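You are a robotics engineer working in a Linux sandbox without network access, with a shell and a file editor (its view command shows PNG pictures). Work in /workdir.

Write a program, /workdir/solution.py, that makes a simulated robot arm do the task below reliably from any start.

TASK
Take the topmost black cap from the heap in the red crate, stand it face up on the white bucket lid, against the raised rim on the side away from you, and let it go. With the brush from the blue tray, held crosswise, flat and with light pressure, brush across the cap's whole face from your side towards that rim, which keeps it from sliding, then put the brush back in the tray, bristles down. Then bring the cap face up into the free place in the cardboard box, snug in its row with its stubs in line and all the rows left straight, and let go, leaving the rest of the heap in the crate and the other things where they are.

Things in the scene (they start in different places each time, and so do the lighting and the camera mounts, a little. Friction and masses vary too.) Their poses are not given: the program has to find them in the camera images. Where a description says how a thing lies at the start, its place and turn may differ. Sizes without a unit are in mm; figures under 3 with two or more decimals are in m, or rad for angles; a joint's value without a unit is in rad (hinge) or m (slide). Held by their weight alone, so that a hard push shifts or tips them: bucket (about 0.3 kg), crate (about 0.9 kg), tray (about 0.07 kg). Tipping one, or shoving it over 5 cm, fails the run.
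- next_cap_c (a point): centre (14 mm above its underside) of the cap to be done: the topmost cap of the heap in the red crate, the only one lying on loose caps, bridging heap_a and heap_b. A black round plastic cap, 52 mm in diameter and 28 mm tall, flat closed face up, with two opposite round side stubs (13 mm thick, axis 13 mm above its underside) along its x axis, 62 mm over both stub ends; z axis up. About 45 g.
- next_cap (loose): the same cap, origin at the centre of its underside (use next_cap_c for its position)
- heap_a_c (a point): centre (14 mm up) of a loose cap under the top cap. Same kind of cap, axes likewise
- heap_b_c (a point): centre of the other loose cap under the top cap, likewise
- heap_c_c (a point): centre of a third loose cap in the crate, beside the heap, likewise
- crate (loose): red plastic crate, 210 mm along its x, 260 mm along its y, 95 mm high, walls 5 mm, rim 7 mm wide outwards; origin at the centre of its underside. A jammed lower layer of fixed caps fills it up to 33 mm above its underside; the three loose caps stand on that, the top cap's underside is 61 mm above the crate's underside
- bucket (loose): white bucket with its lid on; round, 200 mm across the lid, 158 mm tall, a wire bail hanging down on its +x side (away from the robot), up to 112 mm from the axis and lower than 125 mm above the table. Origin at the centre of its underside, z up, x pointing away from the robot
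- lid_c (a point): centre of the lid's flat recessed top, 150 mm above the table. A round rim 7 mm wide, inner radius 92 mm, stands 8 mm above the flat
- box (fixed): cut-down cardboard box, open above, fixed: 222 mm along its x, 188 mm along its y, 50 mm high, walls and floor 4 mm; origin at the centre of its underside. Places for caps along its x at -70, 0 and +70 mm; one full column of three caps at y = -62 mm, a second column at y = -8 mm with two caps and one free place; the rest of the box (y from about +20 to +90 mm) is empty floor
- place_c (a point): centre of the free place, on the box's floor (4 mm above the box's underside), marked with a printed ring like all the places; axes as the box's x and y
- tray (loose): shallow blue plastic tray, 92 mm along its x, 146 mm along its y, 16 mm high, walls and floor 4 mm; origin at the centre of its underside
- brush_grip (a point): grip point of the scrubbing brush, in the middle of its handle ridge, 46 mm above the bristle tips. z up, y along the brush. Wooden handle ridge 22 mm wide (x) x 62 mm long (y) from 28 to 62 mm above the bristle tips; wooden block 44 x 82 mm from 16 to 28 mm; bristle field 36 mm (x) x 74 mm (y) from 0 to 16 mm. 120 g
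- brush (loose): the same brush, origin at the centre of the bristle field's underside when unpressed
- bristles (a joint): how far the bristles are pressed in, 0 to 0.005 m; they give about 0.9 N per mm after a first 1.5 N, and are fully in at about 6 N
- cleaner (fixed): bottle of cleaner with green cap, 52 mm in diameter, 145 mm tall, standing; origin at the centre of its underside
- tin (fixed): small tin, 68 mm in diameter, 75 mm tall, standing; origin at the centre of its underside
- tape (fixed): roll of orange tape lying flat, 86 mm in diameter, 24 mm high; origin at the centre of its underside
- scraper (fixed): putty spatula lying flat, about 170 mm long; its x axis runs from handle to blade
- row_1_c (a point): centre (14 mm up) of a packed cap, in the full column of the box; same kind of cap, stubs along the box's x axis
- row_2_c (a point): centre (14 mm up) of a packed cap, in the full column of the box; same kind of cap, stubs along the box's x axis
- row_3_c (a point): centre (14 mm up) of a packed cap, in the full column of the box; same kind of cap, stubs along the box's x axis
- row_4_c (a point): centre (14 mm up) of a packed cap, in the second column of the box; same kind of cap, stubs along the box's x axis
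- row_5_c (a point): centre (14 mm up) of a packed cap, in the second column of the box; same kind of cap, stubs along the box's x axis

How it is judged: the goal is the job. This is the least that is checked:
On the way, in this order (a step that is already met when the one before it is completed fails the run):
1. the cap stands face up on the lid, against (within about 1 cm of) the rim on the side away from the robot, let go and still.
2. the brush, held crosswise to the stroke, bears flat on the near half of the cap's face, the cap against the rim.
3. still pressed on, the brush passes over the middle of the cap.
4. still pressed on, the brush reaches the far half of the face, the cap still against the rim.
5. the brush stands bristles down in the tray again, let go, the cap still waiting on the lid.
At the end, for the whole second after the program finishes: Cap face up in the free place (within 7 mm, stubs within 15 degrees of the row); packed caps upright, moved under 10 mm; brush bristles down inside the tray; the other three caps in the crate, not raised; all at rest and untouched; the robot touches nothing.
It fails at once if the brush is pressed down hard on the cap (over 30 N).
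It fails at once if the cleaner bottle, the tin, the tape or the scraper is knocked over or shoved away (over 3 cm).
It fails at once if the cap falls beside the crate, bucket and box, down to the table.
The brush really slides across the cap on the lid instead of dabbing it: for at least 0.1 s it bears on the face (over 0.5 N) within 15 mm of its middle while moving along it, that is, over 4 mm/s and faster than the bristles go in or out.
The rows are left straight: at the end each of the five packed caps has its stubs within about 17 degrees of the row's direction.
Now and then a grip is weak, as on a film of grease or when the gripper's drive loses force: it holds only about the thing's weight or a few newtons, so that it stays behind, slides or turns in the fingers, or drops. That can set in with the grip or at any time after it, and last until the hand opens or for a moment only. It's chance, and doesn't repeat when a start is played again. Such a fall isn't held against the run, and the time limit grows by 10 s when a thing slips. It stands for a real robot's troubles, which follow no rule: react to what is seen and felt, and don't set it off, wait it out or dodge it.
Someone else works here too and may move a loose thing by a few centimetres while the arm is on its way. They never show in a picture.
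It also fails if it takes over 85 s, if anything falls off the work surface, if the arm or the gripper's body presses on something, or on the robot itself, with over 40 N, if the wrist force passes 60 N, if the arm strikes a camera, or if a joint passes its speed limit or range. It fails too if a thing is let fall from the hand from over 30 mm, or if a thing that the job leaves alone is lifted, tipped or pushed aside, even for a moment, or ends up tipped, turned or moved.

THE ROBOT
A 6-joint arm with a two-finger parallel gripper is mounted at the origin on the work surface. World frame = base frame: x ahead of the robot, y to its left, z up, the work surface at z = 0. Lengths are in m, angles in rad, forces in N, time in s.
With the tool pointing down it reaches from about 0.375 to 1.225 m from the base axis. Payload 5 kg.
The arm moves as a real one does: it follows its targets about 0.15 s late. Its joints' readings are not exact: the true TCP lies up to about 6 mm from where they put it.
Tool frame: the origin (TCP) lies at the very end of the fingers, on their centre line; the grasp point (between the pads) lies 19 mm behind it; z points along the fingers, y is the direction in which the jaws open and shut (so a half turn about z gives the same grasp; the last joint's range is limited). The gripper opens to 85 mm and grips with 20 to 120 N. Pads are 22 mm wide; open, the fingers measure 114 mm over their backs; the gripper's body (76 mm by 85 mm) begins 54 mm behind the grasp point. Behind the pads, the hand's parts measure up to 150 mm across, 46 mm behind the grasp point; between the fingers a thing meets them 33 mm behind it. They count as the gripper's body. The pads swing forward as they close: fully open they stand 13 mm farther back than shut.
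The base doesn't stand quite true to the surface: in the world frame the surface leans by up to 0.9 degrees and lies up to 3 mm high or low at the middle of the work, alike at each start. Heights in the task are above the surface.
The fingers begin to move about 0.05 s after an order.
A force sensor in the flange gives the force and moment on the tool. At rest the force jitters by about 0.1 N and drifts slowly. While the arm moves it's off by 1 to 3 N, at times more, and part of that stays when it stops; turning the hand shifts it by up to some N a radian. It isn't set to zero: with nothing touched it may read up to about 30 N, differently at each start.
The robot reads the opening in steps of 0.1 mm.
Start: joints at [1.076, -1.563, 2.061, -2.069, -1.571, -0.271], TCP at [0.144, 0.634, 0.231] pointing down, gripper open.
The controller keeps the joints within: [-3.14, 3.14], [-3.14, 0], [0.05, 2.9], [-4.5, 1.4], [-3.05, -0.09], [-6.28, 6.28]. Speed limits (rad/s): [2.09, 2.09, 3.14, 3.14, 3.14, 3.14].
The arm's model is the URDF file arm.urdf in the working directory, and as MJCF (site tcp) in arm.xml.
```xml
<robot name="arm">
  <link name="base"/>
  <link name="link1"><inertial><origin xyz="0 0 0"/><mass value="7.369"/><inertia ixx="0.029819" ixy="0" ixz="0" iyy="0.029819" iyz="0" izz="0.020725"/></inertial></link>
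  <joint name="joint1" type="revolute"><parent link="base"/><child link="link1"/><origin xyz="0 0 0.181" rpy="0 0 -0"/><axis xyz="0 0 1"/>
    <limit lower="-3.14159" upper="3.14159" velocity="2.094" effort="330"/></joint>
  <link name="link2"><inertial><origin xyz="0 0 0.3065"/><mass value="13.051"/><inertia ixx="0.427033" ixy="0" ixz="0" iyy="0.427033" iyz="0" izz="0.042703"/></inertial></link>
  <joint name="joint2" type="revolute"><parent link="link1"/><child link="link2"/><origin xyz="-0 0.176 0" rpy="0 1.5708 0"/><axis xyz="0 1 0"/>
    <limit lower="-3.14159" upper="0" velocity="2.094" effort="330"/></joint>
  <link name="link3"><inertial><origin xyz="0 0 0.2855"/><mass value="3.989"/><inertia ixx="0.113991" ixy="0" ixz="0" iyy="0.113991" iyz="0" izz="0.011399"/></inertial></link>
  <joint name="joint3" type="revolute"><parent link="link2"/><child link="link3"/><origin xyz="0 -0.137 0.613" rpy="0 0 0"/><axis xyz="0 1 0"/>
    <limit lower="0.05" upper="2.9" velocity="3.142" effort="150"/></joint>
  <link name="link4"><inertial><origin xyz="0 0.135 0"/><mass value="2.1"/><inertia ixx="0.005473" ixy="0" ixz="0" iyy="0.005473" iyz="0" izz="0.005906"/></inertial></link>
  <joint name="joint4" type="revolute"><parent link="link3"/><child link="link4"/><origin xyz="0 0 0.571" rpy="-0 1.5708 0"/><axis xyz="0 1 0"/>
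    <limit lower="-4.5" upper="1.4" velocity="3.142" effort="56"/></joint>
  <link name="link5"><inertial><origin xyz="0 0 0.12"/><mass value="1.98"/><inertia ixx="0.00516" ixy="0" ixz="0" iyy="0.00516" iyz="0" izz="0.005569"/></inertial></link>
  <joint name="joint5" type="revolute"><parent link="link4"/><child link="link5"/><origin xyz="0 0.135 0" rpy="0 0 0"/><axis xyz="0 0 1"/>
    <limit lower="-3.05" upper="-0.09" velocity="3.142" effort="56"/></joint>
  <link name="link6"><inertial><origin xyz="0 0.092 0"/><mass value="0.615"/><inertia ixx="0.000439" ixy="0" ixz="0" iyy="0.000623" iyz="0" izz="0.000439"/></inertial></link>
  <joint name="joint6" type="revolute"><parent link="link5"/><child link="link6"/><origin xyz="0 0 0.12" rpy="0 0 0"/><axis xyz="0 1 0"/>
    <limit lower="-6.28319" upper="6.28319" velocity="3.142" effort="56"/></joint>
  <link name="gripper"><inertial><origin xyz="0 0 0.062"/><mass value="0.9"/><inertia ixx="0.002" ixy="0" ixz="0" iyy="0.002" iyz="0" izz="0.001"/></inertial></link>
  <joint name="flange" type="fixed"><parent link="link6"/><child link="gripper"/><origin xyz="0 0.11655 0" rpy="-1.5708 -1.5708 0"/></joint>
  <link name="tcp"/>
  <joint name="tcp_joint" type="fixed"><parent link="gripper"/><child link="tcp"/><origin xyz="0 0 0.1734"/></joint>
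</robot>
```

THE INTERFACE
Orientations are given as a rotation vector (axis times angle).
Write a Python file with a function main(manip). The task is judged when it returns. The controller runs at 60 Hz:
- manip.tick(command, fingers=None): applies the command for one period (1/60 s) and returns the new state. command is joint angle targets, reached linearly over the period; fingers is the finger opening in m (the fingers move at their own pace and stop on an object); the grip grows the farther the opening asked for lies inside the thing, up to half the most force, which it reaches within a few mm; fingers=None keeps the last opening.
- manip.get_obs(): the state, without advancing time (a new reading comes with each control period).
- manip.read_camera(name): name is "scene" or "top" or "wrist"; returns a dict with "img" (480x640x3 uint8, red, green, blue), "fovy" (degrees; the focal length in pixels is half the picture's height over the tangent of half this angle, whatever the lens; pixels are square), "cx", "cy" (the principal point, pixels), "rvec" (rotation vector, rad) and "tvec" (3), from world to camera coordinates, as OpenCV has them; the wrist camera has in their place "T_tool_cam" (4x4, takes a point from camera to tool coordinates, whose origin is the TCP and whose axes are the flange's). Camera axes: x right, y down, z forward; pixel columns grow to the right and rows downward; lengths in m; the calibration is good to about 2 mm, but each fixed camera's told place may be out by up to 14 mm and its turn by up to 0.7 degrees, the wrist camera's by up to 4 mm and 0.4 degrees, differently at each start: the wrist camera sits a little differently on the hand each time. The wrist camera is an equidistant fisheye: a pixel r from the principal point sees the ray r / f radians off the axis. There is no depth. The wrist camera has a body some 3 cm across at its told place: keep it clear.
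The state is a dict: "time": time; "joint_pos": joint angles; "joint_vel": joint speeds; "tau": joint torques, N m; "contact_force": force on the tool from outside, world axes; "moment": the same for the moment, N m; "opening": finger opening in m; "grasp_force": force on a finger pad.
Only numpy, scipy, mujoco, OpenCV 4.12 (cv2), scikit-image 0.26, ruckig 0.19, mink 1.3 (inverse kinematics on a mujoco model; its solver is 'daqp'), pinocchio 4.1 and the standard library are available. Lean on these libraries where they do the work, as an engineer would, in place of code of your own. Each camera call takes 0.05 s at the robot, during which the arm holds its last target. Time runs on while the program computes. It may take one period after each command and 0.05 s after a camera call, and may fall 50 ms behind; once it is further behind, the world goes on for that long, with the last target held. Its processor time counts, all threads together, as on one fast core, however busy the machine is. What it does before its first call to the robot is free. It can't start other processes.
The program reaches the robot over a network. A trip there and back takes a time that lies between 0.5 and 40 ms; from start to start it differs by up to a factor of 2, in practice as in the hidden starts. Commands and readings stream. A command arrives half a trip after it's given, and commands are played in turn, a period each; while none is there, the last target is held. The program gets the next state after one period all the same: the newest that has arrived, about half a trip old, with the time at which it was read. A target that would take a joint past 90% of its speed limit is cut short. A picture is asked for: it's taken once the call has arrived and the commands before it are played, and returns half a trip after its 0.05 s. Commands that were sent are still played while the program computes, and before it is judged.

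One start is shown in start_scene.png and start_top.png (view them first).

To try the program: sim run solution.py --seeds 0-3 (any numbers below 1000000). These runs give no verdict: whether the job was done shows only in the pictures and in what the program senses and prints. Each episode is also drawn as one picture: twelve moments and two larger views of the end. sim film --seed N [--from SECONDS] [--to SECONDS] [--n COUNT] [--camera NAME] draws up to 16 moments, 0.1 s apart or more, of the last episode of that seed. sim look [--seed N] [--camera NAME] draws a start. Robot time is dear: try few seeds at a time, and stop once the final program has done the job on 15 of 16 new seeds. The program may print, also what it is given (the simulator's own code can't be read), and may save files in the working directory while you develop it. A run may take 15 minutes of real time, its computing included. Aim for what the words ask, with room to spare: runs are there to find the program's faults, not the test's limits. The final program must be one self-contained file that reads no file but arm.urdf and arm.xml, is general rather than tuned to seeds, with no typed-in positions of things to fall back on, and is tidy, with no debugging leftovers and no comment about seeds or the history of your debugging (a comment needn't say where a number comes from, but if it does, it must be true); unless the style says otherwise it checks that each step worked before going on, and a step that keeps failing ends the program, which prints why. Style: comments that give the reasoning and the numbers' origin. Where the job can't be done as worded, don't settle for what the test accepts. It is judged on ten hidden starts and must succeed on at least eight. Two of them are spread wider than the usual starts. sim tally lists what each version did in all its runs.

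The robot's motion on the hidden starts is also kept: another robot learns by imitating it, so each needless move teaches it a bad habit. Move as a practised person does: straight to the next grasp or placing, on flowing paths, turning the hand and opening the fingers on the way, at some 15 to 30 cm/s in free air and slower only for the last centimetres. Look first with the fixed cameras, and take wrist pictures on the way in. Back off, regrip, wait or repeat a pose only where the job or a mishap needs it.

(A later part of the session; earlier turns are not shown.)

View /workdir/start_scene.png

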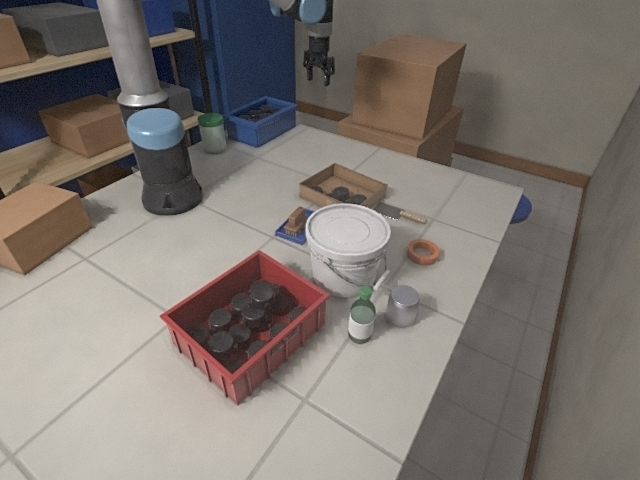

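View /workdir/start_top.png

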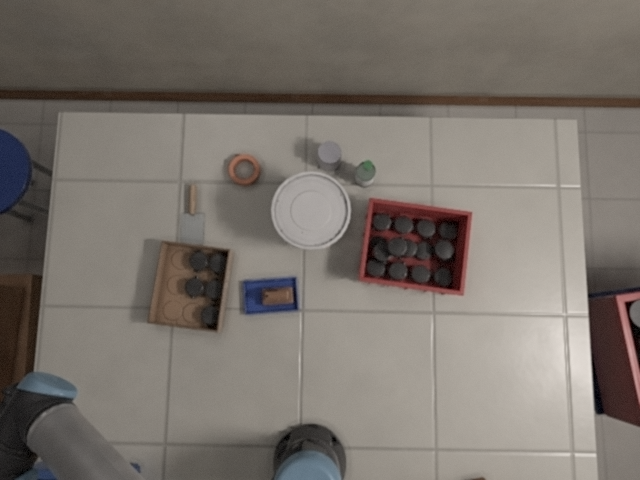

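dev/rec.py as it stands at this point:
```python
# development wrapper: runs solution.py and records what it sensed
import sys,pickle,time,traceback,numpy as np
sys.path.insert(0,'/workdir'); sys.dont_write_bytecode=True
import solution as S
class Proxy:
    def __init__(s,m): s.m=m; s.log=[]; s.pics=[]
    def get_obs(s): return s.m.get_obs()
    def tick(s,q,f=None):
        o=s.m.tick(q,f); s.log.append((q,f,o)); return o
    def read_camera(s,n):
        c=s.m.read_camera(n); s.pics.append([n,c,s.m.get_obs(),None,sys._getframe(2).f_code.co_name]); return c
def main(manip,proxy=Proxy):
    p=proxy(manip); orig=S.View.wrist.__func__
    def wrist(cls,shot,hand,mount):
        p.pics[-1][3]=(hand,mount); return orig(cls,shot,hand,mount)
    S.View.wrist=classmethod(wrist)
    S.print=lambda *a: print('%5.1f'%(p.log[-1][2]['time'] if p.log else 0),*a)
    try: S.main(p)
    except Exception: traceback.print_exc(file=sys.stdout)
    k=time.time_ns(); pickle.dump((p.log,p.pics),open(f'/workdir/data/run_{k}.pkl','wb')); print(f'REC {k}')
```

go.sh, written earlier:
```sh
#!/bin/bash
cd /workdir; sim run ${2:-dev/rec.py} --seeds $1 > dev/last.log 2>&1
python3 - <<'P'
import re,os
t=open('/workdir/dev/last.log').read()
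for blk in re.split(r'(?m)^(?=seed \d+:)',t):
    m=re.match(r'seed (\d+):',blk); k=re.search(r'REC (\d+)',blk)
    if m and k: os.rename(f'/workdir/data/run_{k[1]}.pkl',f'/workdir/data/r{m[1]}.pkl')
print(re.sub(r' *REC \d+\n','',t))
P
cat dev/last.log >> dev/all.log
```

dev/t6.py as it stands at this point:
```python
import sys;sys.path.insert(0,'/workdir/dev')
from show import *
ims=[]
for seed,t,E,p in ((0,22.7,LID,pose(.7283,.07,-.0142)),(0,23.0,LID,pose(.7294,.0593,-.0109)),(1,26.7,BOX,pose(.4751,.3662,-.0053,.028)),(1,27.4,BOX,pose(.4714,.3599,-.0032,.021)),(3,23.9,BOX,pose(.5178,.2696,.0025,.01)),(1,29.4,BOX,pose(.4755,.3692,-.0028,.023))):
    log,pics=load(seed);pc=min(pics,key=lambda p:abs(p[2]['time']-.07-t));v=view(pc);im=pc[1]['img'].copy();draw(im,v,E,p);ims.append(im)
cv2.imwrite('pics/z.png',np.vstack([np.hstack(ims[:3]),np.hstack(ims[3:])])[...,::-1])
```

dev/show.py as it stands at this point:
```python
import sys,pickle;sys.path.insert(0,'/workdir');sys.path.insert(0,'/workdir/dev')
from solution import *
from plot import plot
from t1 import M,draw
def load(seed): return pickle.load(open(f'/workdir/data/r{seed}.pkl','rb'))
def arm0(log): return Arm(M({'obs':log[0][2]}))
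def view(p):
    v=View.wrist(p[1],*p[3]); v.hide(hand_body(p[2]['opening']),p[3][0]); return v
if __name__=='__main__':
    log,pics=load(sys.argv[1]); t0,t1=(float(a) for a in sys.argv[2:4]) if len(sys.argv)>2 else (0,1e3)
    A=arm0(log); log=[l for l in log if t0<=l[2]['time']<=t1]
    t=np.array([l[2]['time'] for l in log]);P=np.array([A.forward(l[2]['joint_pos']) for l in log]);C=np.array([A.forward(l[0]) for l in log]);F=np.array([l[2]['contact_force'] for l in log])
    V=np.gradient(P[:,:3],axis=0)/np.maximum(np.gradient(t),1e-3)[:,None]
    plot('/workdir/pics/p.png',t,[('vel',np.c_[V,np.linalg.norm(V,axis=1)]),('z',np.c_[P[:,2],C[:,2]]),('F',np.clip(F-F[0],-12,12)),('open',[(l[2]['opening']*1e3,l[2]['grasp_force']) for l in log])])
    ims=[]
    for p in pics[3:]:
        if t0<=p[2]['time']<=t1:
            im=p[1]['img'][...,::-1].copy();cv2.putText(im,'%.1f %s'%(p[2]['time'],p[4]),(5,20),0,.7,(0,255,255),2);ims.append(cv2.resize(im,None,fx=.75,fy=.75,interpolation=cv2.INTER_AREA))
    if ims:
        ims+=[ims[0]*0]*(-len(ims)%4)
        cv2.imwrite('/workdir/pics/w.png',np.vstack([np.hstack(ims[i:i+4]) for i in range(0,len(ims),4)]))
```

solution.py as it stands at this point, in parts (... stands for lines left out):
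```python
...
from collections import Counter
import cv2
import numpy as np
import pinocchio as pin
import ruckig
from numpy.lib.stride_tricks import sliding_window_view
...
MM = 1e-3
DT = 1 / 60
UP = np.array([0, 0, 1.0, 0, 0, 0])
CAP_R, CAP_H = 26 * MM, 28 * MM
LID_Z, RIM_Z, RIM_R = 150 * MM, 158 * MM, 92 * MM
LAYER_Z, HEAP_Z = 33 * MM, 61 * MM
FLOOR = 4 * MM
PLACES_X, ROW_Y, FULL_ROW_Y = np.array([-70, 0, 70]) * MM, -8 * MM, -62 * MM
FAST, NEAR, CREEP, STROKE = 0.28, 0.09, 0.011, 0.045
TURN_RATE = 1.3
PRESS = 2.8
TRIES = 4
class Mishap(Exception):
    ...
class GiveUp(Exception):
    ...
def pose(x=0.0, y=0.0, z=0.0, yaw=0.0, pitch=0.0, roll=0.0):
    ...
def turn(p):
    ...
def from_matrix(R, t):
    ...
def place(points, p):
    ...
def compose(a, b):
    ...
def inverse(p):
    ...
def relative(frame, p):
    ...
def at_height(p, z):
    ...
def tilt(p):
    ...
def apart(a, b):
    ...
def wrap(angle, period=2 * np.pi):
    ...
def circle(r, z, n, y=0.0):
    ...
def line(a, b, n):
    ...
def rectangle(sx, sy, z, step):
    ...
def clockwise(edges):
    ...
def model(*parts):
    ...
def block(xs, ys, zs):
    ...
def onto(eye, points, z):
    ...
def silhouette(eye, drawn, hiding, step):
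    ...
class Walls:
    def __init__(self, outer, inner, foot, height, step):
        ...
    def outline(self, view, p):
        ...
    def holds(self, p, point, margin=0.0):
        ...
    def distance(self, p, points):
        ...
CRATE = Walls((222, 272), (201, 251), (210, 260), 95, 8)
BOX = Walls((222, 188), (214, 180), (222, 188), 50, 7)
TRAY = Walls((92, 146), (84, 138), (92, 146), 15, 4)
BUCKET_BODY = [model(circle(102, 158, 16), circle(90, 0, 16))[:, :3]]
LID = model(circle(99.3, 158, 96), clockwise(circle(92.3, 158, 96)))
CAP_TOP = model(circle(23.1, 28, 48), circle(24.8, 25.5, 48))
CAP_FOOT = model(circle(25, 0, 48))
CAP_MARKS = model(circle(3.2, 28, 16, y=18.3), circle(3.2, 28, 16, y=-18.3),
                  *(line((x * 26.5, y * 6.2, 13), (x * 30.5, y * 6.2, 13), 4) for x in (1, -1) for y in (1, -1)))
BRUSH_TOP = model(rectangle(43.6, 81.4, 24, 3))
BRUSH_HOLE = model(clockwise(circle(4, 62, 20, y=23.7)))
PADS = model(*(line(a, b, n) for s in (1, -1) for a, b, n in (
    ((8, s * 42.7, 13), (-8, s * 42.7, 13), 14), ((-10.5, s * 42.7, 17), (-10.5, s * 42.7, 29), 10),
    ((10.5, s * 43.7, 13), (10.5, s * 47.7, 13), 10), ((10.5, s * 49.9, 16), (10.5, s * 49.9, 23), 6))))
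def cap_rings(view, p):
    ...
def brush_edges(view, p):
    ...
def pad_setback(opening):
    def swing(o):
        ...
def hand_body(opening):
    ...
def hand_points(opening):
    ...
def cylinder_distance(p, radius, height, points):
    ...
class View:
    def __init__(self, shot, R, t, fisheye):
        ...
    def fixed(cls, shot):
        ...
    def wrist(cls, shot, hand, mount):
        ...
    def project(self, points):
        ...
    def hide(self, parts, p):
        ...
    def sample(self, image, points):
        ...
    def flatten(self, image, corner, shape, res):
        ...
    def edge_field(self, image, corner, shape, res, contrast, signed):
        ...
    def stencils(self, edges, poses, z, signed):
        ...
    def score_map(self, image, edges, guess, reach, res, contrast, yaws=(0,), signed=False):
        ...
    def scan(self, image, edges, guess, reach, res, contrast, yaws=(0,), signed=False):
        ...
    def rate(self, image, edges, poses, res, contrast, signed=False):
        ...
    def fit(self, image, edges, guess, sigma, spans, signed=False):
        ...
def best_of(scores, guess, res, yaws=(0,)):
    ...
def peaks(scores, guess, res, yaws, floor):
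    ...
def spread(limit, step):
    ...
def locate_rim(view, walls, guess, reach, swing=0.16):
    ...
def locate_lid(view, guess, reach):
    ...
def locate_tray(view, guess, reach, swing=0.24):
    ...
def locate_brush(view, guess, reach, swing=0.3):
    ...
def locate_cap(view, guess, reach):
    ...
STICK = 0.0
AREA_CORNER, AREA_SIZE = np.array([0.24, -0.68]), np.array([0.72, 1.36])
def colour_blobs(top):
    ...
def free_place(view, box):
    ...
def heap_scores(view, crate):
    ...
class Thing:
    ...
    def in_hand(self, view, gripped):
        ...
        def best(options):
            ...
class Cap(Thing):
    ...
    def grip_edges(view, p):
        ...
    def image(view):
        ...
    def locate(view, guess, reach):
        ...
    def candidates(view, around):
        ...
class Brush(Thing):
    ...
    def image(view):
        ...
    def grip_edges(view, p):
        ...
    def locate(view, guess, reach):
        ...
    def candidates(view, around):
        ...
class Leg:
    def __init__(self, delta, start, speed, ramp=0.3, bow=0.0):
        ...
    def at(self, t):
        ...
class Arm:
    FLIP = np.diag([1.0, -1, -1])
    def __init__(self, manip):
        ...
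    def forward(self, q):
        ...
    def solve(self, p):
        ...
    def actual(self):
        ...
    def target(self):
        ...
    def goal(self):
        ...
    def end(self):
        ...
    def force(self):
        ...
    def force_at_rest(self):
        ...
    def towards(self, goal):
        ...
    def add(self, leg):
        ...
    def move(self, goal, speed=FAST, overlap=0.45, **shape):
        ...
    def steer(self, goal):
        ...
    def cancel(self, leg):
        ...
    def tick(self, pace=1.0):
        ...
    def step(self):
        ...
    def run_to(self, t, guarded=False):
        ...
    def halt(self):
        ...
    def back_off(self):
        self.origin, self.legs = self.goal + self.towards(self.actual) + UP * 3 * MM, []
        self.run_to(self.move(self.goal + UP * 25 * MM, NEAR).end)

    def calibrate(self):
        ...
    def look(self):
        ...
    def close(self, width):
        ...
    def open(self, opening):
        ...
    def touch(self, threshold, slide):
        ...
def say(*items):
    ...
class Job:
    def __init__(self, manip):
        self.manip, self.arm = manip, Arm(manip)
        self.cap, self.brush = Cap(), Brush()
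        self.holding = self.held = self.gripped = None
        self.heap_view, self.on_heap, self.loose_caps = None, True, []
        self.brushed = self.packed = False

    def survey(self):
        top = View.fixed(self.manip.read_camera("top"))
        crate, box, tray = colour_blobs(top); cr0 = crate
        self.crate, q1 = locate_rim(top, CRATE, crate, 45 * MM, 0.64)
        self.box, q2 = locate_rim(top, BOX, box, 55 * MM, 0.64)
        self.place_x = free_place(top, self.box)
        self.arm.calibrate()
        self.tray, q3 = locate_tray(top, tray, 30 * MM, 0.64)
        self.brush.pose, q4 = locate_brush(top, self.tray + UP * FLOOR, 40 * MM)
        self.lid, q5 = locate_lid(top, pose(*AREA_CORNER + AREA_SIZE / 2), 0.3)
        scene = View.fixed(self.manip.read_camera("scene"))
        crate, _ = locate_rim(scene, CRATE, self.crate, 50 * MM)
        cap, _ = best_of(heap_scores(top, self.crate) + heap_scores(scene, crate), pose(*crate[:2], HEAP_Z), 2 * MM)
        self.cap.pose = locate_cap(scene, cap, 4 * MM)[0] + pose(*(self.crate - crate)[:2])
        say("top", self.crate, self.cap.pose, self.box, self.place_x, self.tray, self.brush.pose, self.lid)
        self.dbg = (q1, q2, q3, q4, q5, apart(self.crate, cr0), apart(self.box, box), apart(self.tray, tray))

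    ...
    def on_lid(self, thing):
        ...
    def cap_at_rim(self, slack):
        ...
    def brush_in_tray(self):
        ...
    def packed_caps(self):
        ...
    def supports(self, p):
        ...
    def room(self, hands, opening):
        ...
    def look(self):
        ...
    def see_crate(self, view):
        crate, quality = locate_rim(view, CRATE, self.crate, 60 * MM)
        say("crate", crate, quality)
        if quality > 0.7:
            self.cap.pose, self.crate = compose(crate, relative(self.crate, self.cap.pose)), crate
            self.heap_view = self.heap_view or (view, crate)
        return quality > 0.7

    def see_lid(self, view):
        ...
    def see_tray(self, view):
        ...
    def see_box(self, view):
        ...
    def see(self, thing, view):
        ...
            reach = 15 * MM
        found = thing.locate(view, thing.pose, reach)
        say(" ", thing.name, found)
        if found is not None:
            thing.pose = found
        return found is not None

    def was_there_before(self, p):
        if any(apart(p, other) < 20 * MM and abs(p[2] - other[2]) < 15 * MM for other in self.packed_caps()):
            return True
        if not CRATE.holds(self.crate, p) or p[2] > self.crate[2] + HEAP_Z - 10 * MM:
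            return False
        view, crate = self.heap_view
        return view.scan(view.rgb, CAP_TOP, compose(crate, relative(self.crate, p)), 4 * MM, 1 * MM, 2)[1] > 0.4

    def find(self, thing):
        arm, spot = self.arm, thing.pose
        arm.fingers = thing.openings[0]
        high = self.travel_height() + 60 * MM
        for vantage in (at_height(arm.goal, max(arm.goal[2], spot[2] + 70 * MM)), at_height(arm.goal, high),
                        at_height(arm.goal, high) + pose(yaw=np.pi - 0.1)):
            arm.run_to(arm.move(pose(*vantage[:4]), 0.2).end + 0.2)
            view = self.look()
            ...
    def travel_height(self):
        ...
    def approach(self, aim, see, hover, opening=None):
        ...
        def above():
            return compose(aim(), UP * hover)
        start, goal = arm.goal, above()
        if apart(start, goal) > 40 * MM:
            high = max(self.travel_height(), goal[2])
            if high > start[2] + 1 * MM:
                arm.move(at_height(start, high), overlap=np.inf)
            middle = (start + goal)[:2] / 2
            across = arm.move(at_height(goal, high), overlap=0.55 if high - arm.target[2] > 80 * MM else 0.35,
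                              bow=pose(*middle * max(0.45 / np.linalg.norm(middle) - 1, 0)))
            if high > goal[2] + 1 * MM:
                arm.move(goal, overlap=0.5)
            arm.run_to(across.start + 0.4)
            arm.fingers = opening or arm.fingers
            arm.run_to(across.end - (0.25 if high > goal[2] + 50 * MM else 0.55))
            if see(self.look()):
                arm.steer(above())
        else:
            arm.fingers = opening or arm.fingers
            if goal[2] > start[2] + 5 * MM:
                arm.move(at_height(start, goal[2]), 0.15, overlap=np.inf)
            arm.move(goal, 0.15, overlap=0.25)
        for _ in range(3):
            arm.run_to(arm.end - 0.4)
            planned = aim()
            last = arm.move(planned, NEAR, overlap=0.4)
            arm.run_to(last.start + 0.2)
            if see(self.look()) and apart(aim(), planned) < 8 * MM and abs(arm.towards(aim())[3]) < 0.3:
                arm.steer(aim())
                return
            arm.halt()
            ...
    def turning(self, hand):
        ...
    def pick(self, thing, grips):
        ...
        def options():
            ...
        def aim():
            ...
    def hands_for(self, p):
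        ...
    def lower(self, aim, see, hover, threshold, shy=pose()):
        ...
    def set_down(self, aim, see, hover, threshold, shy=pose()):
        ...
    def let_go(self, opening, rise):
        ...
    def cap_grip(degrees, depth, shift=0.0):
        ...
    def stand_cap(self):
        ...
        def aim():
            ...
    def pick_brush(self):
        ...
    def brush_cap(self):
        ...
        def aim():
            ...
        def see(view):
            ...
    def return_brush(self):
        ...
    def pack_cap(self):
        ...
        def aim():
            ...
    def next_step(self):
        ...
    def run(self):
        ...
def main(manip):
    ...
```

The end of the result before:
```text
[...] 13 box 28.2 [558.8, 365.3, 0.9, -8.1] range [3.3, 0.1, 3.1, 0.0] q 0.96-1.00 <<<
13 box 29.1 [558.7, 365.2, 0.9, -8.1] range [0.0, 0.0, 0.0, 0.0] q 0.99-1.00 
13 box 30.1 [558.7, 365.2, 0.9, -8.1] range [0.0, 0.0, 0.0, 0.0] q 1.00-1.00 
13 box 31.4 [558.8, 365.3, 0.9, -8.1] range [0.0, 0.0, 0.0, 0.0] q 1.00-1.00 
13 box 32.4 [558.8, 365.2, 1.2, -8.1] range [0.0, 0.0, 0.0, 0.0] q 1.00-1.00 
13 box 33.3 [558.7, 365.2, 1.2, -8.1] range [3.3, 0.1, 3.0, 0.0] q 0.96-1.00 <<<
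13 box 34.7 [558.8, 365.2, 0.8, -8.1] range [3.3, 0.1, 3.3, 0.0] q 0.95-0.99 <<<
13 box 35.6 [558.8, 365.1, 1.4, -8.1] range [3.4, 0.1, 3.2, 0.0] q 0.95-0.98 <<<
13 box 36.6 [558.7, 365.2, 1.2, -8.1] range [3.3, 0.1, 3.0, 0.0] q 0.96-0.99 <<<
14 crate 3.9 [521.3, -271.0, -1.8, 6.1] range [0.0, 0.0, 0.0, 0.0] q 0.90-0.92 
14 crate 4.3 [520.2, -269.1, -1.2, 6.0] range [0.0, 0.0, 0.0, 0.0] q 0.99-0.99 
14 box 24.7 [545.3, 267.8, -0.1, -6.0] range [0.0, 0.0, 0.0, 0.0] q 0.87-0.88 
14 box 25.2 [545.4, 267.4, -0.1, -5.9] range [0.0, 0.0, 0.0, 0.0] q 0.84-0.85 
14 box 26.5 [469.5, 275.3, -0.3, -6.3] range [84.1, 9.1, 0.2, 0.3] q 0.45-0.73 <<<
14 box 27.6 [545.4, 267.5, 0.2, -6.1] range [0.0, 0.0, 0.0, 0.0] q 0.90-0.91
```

```bash
cd /workdir; python3 - <<'E'
s=open('solution.py').read()
s=s.replace("        self.run_to(self.move(self.goal + UP * 25 * MM, NEAR).end)\n","        self.move(self.goal + UP * 25 * MM, NEAR)\n")
s=s.replace('''        see(self.look())
        miss = arm.towards(aim())
        say("miss", miss)
        if np.linalg.norm(miss[:2]) > 4.5 * MM:
''','''        if see != self.see_box and see(self.look()) and apart(aim(), arm.goal) > 4.5 * MM:
''')
a=s.index("    def was_there_before(");b=s.index("    def find(")
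s=s[:a]+'''    def was_there_before(self, p):
        if any(apart(p, other) < 20 * MM and abs(p[2] - other[2]) < 15 * MM for other in self.packed_caps()):
            return True
        if not CRATE.holds(self.crate, p) or p[2] > self.crate[2] + HEAP_Z - 10 * MM:
            return False
        before = [view.scan(view.rgb, CAP_TOP, compose(crate, relative(self.crate, p)), 3 * MM, 1 * MM, 2)[1]
                  for view, crate in self.heap_views]
        say("   before", *before)
        return max(before) > 0.45

'''+s[b:]
s=s.replace("            self.heap_view = self.heap_view or (view, crate)\n","            if self.on_heap:\n                self.heap_views.append((view, crate))\n")
s=s.replace("self.heap_view, self.on_heap, self.loose_caps = None, True, []","self.heap_views, self.on_heap, self.loose_caps = [], True, []")
s=s.replace('''        say("top", self.crate''','''        self.heap_views.append((scene, crate))
        say("top", self.crate''')
open('solution.py','w').write(s)
E
cat > dev/inj.py <<'E'
# development only: lets go of the thing behind the program's back, to exercise its recovery
import sys,json;sys.path.insert(0,'/workdir/dev');sys.dont_write_bytecode=True
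import rec
class Drop(rec.Proxy):
    n=0;t0=None;was=False;cfg=None
    def read_camera(s,n):
        c=s.m.read_camera(n); s.pics.append([n,c,s.m.get_obs(),None,'look'])
        if n=='top' and s.cfg is None: s.cfg=json.load(open('/workdir/dev/inj.json'))['%.5f'%c['tvec'][2]];print('INJECT',s.cfg)
        return c
    def get_obs(s): return s.fake(s.m.get_obs())
    def fake(s,o):
        if s.cfg and s.n==s.cfg[0] and s.cfg[1]<=o['time']-s.t0<s.cfg[1]+s.cfg[2]+.15: return dict(o,opening=s.w,grasp_force=60.)
        return o
    def tick(s,q,f=None):
        if s.cfg and s.n==s.cfg[0] and s.cfg[1]<=s.t-s.t0<s.cfg[1]+s.cfg[2]: f=s.w+.003
        o=s.m.tick(q,f); s.log.append((q,f,o)); s.t=o['time']; o=s.fake(o)
        g=o['grasp_force']>30
        if g and not s.was and (s.t0 is None or s.t-s.t0>2.5) and s.n<s.cfg[0]: s.n+=1;s.t0=s.t;s.w=o['opening']
        s.was=g
        return o
def main(manip): rec.main(manip,Drop)
E
cat > dev/setinj.py <<'E'
import sys,json,pickle
out={}
for a in sys.argv[1:]:
    seed,k,t,d=a.split(',');c=pickle.load(open(f'/workdir/data/r{seed}.pkl','rb'))[1][0][1];out['%.5f'%c['tvec'][2]]=[int(k),float(t),float(d)]
json.dump(out,open('/workdir/dev/inj.json','w'))
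E
python3 dev/setinj.py 10,1,0.1,0.5 11,1,1.2,0.25 12,2,0.1,0.6 13,3,1.1,0.25; dev/go.sh 10-13 dev/inj.py > dev/o.txt; grep -E '^seed.*ran|peaks|INJ|touch|gap|packed|load|SLIP|: |Error|File|option|before' dev/o.txt | grep -v -E 'printed|drawn'
```

```text
seed 10: ran (34.33 s, 0.13 s of it while the program computed)
  peaks (forces smoothed over 0.04 s; joint_speed as a share of its limit): {'wrist_N': 12.55, 'joint_speed': 0.64}
    INJECT [1, 0.1, 0.5]
      6.6 stand_cap: it slipped out of the fingers
      6.9 option None 0.55
      6.9 option None 0.53
      6.9 option [492.7, -350.9, 59.7, -9.0] 0.52
      6.9 option None 0.5
      6.9 option None 0.49
      6.9 option None 0.47
     12.2 touch -0.56
     12.8   gap [64.1, 0.2, 150.0, -90.0]
     19.4 touch -1.09
     20.7 load 1.5 2.2 2.88 3.69
     24.3 touch -0.9
     31.8 touch -0.92
     32.8 packed [0.5, 0.1, 3.7, 3.0]
seed 11: ran (34.84 s)
  peaks (forces smoothed over 0.04 s; joint_speed as a share of its limit): {'wrist_N': 14.6, 'joint_speed': 0.5}
    INJECT [1, 1.2, 0.25]
      7.4 stand_cap: it slipped out of the fingers
      7.7 option None 0.5
      8.7 option [557.9, -151.3, 0.0, 87.0] 0.56
     14.0 touch 1.07
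     14.6   gap [64.1, -0.2, 150.0, 90.0]
     20.9 touch -1.1
     22.3 load 1.4 2.33 2.81 3.63
     25.7 touch -0.36
     32.3 touch 1.29
     33.3 packed [0.9, 0.2, 1.3, 2.9]
seed 12: ran (34.3 s, 0.12 s of it while the program computed)
  peaks (forces smoothed over 0.04 s; joint_speed as a share of its limit): {'wrist_N': 13.99, 'joint_speed': 0.52}
    INJECT [2, 0.1, 0.6]
      9.0 touch -0.14
      9.6   gap [63.7, 1.2, 150.0, -90.0]
     13.8 brush_cap: it slipped out of the fingers
     14.1 option [444.5, -50.7, 4.0, -4.3] 0.83
     14.1 option None 0.51
     14.1 option None 0.41
     14.1 option None 0.29
     14.1 option None 0.28
     14.1 option None 0.27
     14.1 option None 0.27
     14.1 option None 0.27
     19.7 touch -0.55
     21.1 load 1.49 2.27 2.77 3.67
     24.6 touch 0.39
     29.6   held [1.5, 0.5, 0.0, -1.7] 0.19 [0.0, 0.5, -10.0, -1.7] 0.43 SLIP
     31.7 touch -3.28
     32.8 packed [0.5, 0.9, 3.4, -177.0]
seed 13: stopped at 33.12 s: the force at the wrist passed 60 N (33.12 s, 0.13 s of it while the program computed)
  peaks (forces smoothed over 0.04 s; joint_speed as a share of its limit): {'wrist_N': 60.13, 'joint_speed': 0.53}; upsets: ['bucket was moved 32 mm at 2.9 s']
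    INJECT [3, 1.1, 0.25]
      8.5 touch -0.63
      9.1   gap [64.0, 0.5, 150.0, -90.0]
     14.8 touch -1.43
     16.2 load 1.27 2.46 2.86 3.89
     19.4 touch -1.18
     24.2 pack_cap: it slipped out of the fingers
     24.5 option [561.2, 360.3, 4.0, -69.0] 0.87
     24.5 option [618.2, 295.8, 4.0, -12.0] 0.85
     24.5 option [506.7, 418.8, 4.0, -27.0] 0.85
     24.5 option [626.7, 348.8, 4.0, -6.0] 0.84
     24.5 option [634.2, 400.3, 4.0, 42.0] 0.83
     24.5 option [569.7, 410.8, 4.0, -69.0] 0.83
     24.5 option [549.7, 305.8, 4.0, -9.0] 0.78
     24.5 option [628.7, 350.8, 32.0, 0.0] 0.78
     24.5 option [564.2, 313.3, 32.0, 15.0] 0.75
     24.5 option [622.2, 306.8, 32.0, -24.0] 0.72
     24.5 option [569.7, 364.3, 32.0, -54.0] 0.72
     24.5 option [633.7, 401.8, 32.0, 30.0] 0.65
     24.5 option [516.2, 417.8, 32.0, 30.0] 0.62
     24.5 option [574.7, 410.8, 32.0, -39.0] 0.61
     24.5 option [488.7, 368.3, 4.0, -6.0] 0.58
     24.5 option None 0.57
     30.4 option [487.2, 368.3, 4.0, -6.0] 0.87
     30.4 option [479.2, 315.3, 4.0, -9.0] 0.83
     30.4 option [491.2, 411.8, 4.0, -45.0] 0.81
     30.4 option [545.2, 356.8, 4.0, 48.0] 0.72
     30.4 option [487.7, 361.8, 32.0, 0.0] 0.71
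     30.4 option [527.2, 314.8, 32.0, -39.0] 0.66
     30.4 option [552.2, 403.8, 4.0, 45.0] 0.65
     30.4 option [548.2, 304.3, 4.0, -9.0] 0.65
     30.4 option [473.7, 318.8, 32.0, -24.0] 0.63
     30.4 option [486.2, 408.3, 32.0, -45.0] 0.61
     30.4 pack_cap: the goal is not where it should be
```

```bash
cd /workdir; awk '/^seed 12: ran/,/^seed 13: /' dev/o.txt | tail -22; tail -22 dev/o.txt; python3 dev/show.py 12 25 34; cp pics/w.png pics/w12.png;  cp pics/p.png pics/p12.png; ls data/r13.pkl; sim film --seed 13 --from 23.4 --to 33.1 --n 12 --camera wrist
```

View /workdir/pics/w12.png

View /workdir/pics/p12.png

```text
     22.9   held [-0.5, 0.0, 0.0, 0.0] 0.82 [0.0, 0.0, 1.5, 0.0] 0.8 
     22.9 tray [440.7, -61.4, -0.1, 0.4] 1.0
     23.4   held [-0.5, 0.0, 0.0, 0.0] 0.86 [0.0, 0.0, 1.5, 0.0] 0.85 
     23.5 tray [441.4, -61.4, -0.1, 0.4] 1.0
     24.6 touch 0.39
     24.7   held [-0.5, 0.0, 0.0, 0.0] 0.86 [0.0, 0.0, 1.5, 0.0] 0.85 
     24.8 tray [441.8, -61.5, -0.1, 0.4] 1.0
     25.2 tray [441.8, -61.5, -0.1, 0.4] 1.0
     25.2   brush [441.4, -61.1, 3.9, 0.4]
     26.6 lid [659.6, 129.4, -1.0, 0.0] 0.81
     26.6   cap [723.3, 130.5, 149.0, -93.0]
     27.1 lid [660.6, 129.2, -0.9, 0.0] 0.82
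     27.1   cap [724.9, 129.9, 149.1, -93.0]
     29.6   held [1.5, 0.5, 0.0, -1.7] 0.19 [0.0, 0.5, -10.0, -1.7] 0.43 SLIP
     29.7 box [582.2, 361.2, 1.7, 3.5] 0.96
     30.1   held [-0.5, 0.0, 0.0, 1.7] 0.52 [0.0, 0.0, 1.0, 1.7] 0.5 
     30.2 box [583.0, 360.5, 0.0, 3.5] 0.84
     31.7 touch -3.28
     32.8 box [583.1, 360.5, 0.6, 3.5] 0.84
     32.8   cap [584.0, 353.5, 4.0, -173.5]
     32.8 packed [0.5, 0.9, 3.4, -177.0]
seed 13: stopped at 33.12 s: the force at the wrist passed 60 N (33.12 s, 0.13 s of it while the program computed)
     25.8   cap [559.7, 367.8, 4.0, -141.0]
     26.8   cap [557.7, 369.8, 4.0, -54.0]
     28.6   cap [546.2, 360.8, 4.0, -138.0]
     30.4 option [487.2, 368.3, 4.0, -6.0] 0.87
     30.4 option [479.2, 315.3, 4.0, -9.0] 0.83
     30.4 option [491.2, 411.8, 4.0, -45.0] 0.81
     30.4 option [545.2, 356.8, 4.0, 48.0] 0.72
     30.4 option [487.7, 361.8, 32.0, 0.0] 0.71
     30.4 option [527.2, 314.8, 32.0, -39.0] 0.66
     30.4 option [552.2, 403.8, 4.0, 45.0] 0.65
     30.4 option [548.2, 304.3, 4.0, -9.0] 0.65
     30.4 option [473.7, 318.8, 32.0, -24.0] 0.63
     30.4 option [486.2, 408.3, 32.0, -45.0] 0.61
     30.4 pack_cap: the goal is not where it should be
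     32.2   cap [492.2, 425.8, 4.0, -135.0]
     32.7   cap [493.7, 431.3, 4.0, -162.0]
seed 10 drawn, picture: /workdir/pics/film_36_10.png
seed 11 drawn, picture: /workdir/pics/film_36_11.png
seed 12 drawn, picture: /workdir/pics/film_36_12.png
seed 13 drawn, picture: /workdir/pics/film_36_13.png
4 run

data/r13.pkl
picture: /workdir/pics/part_0_13.png
```

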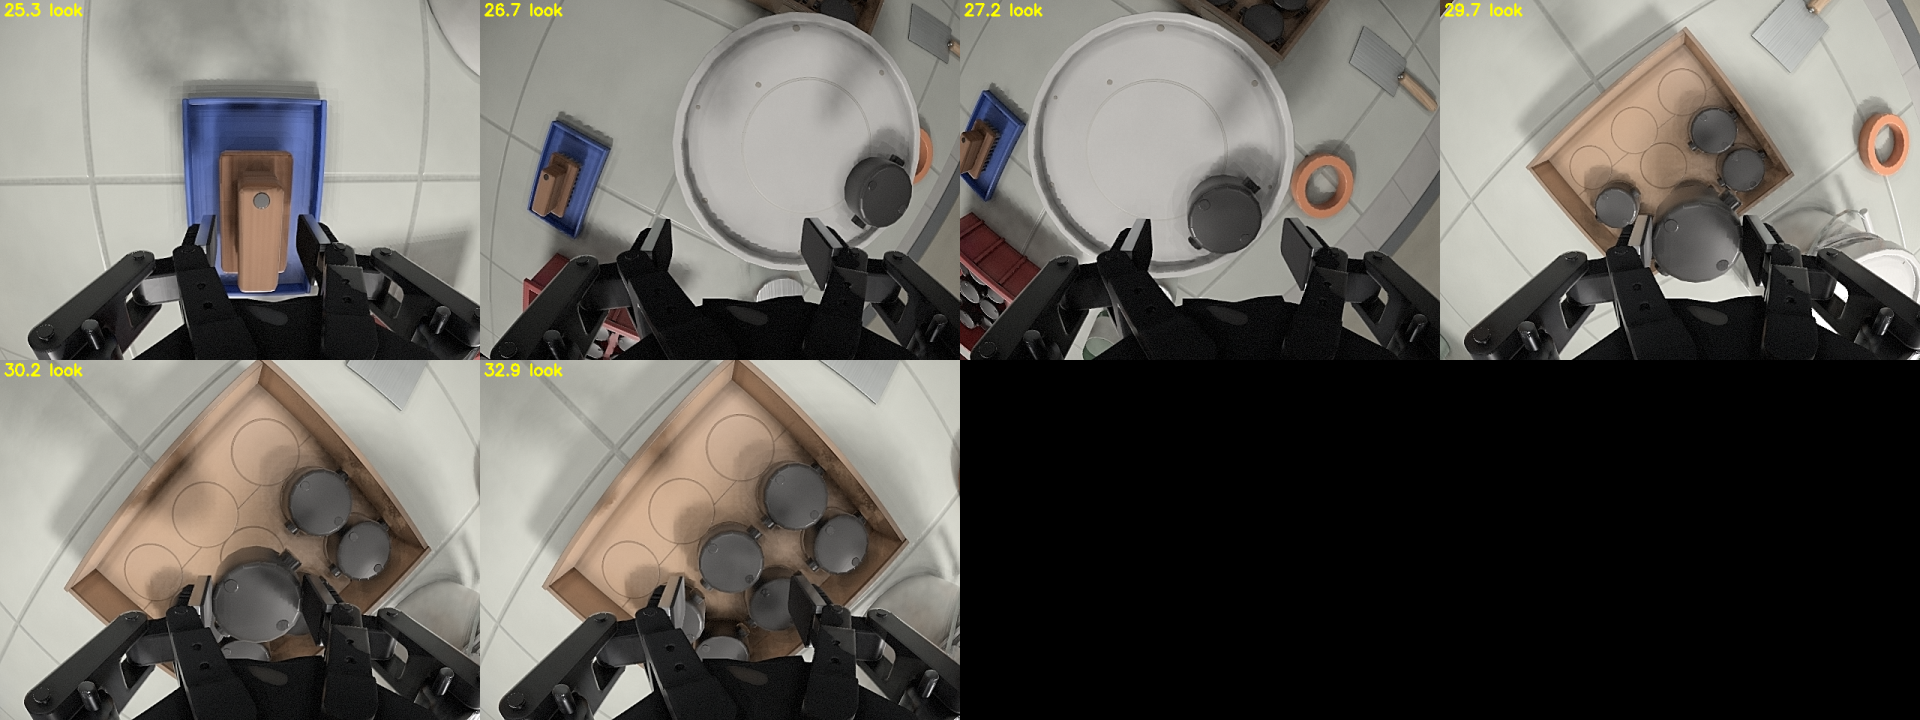

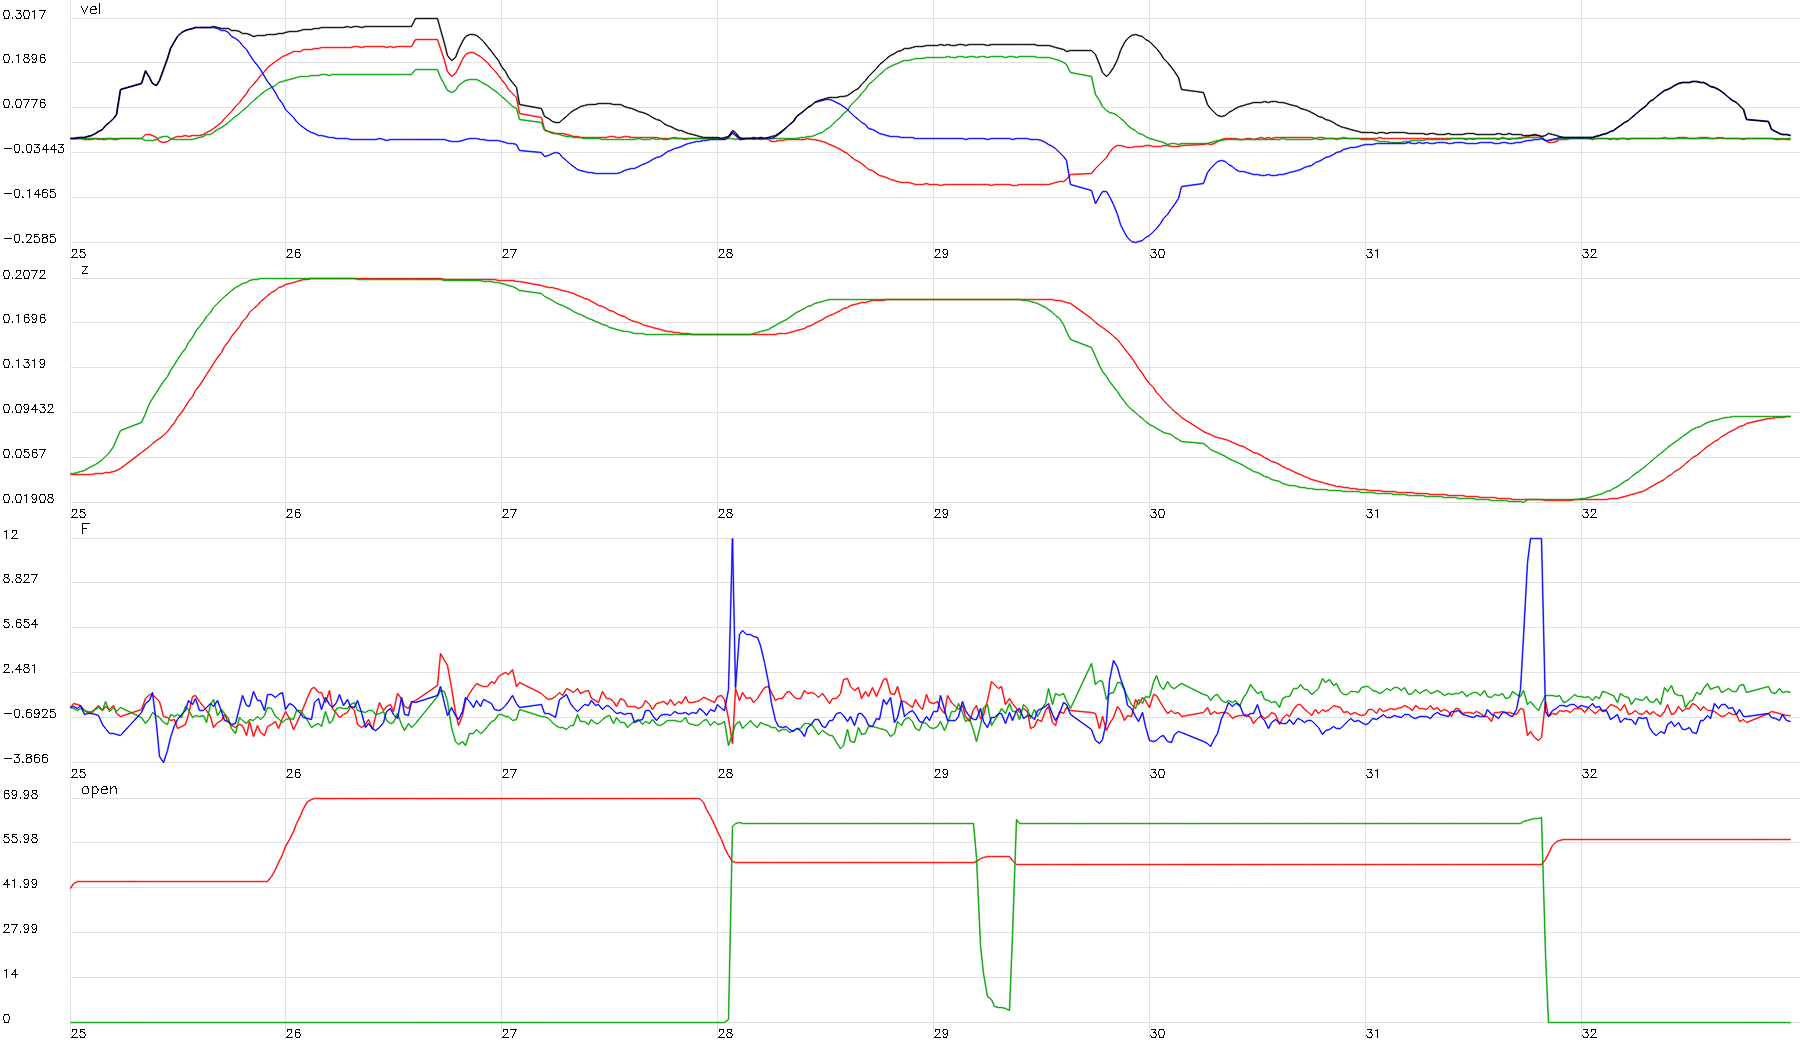

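View /workdir/pics/part_0_13.png

```bash
cd /workdir; cat > dev/dips.py <<'E'
import sys,pickle,numpy as np
for seed in sys.argv[1:]:
    log,_=pickle.load(open(f'/workdir/data/r{seed}.pkl','rb'))
    t=np.array([l[2]['time'] for l in log]);g=np.array([l[2]['grasp_force'] for l in log]);o=np.array([l[2]['opening'] for l in log]);f=np.array([l[1] or 1 for l in log])
    want=(np.abs(f-.042)<1e-4)|(np.abs(f-.012)<1e-4)
    run=np.convolve(want,np.ones(22),'full')[:len(t)]>21.5
    bad=run&want&(g<45)
    if bad.any(): print(seed,'weak',t[bad][[0,-1]].round(2),g[bad].min().round(1),g[bad].max().round(1))
E
python3 dev/dips.py 0 1 2 3 5 6 7 8 9 10 11 12 13 14
```

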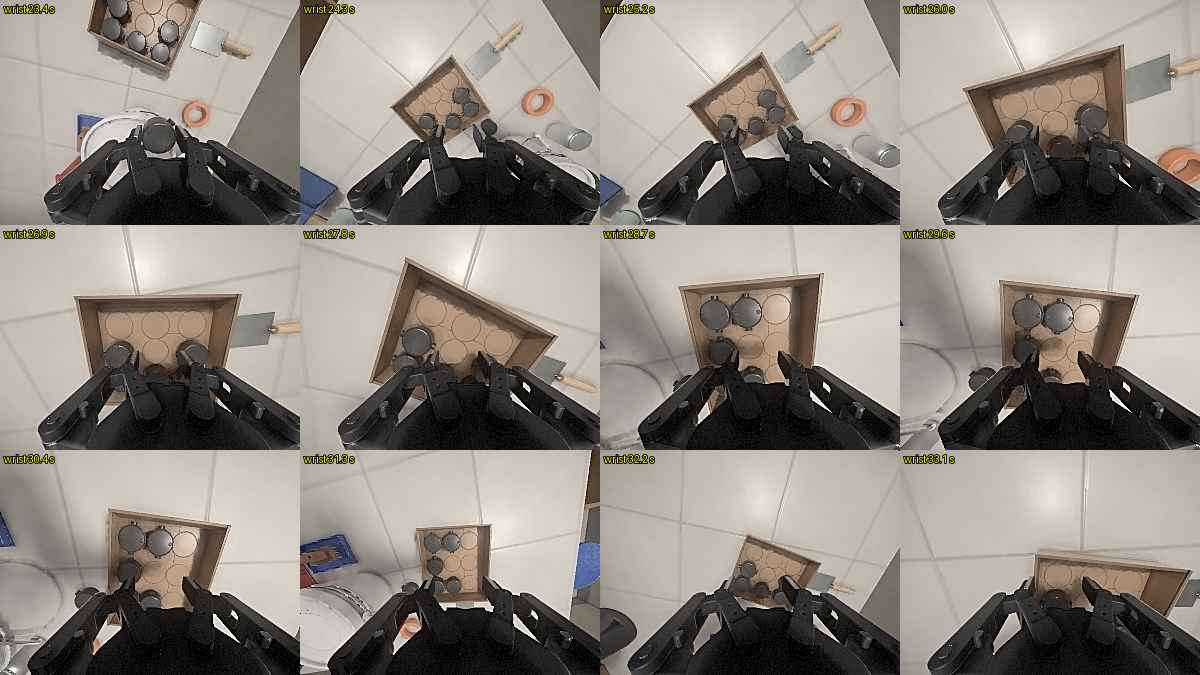

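```text
10 weak [6.58 6.59] 0.0 0.0
11 weak [7.36 7.39] 0.0 0.0
12 weak [13.74 29.37] 0.0 26.9
13 weak [5.39 8.69] 9.5 24.4
```

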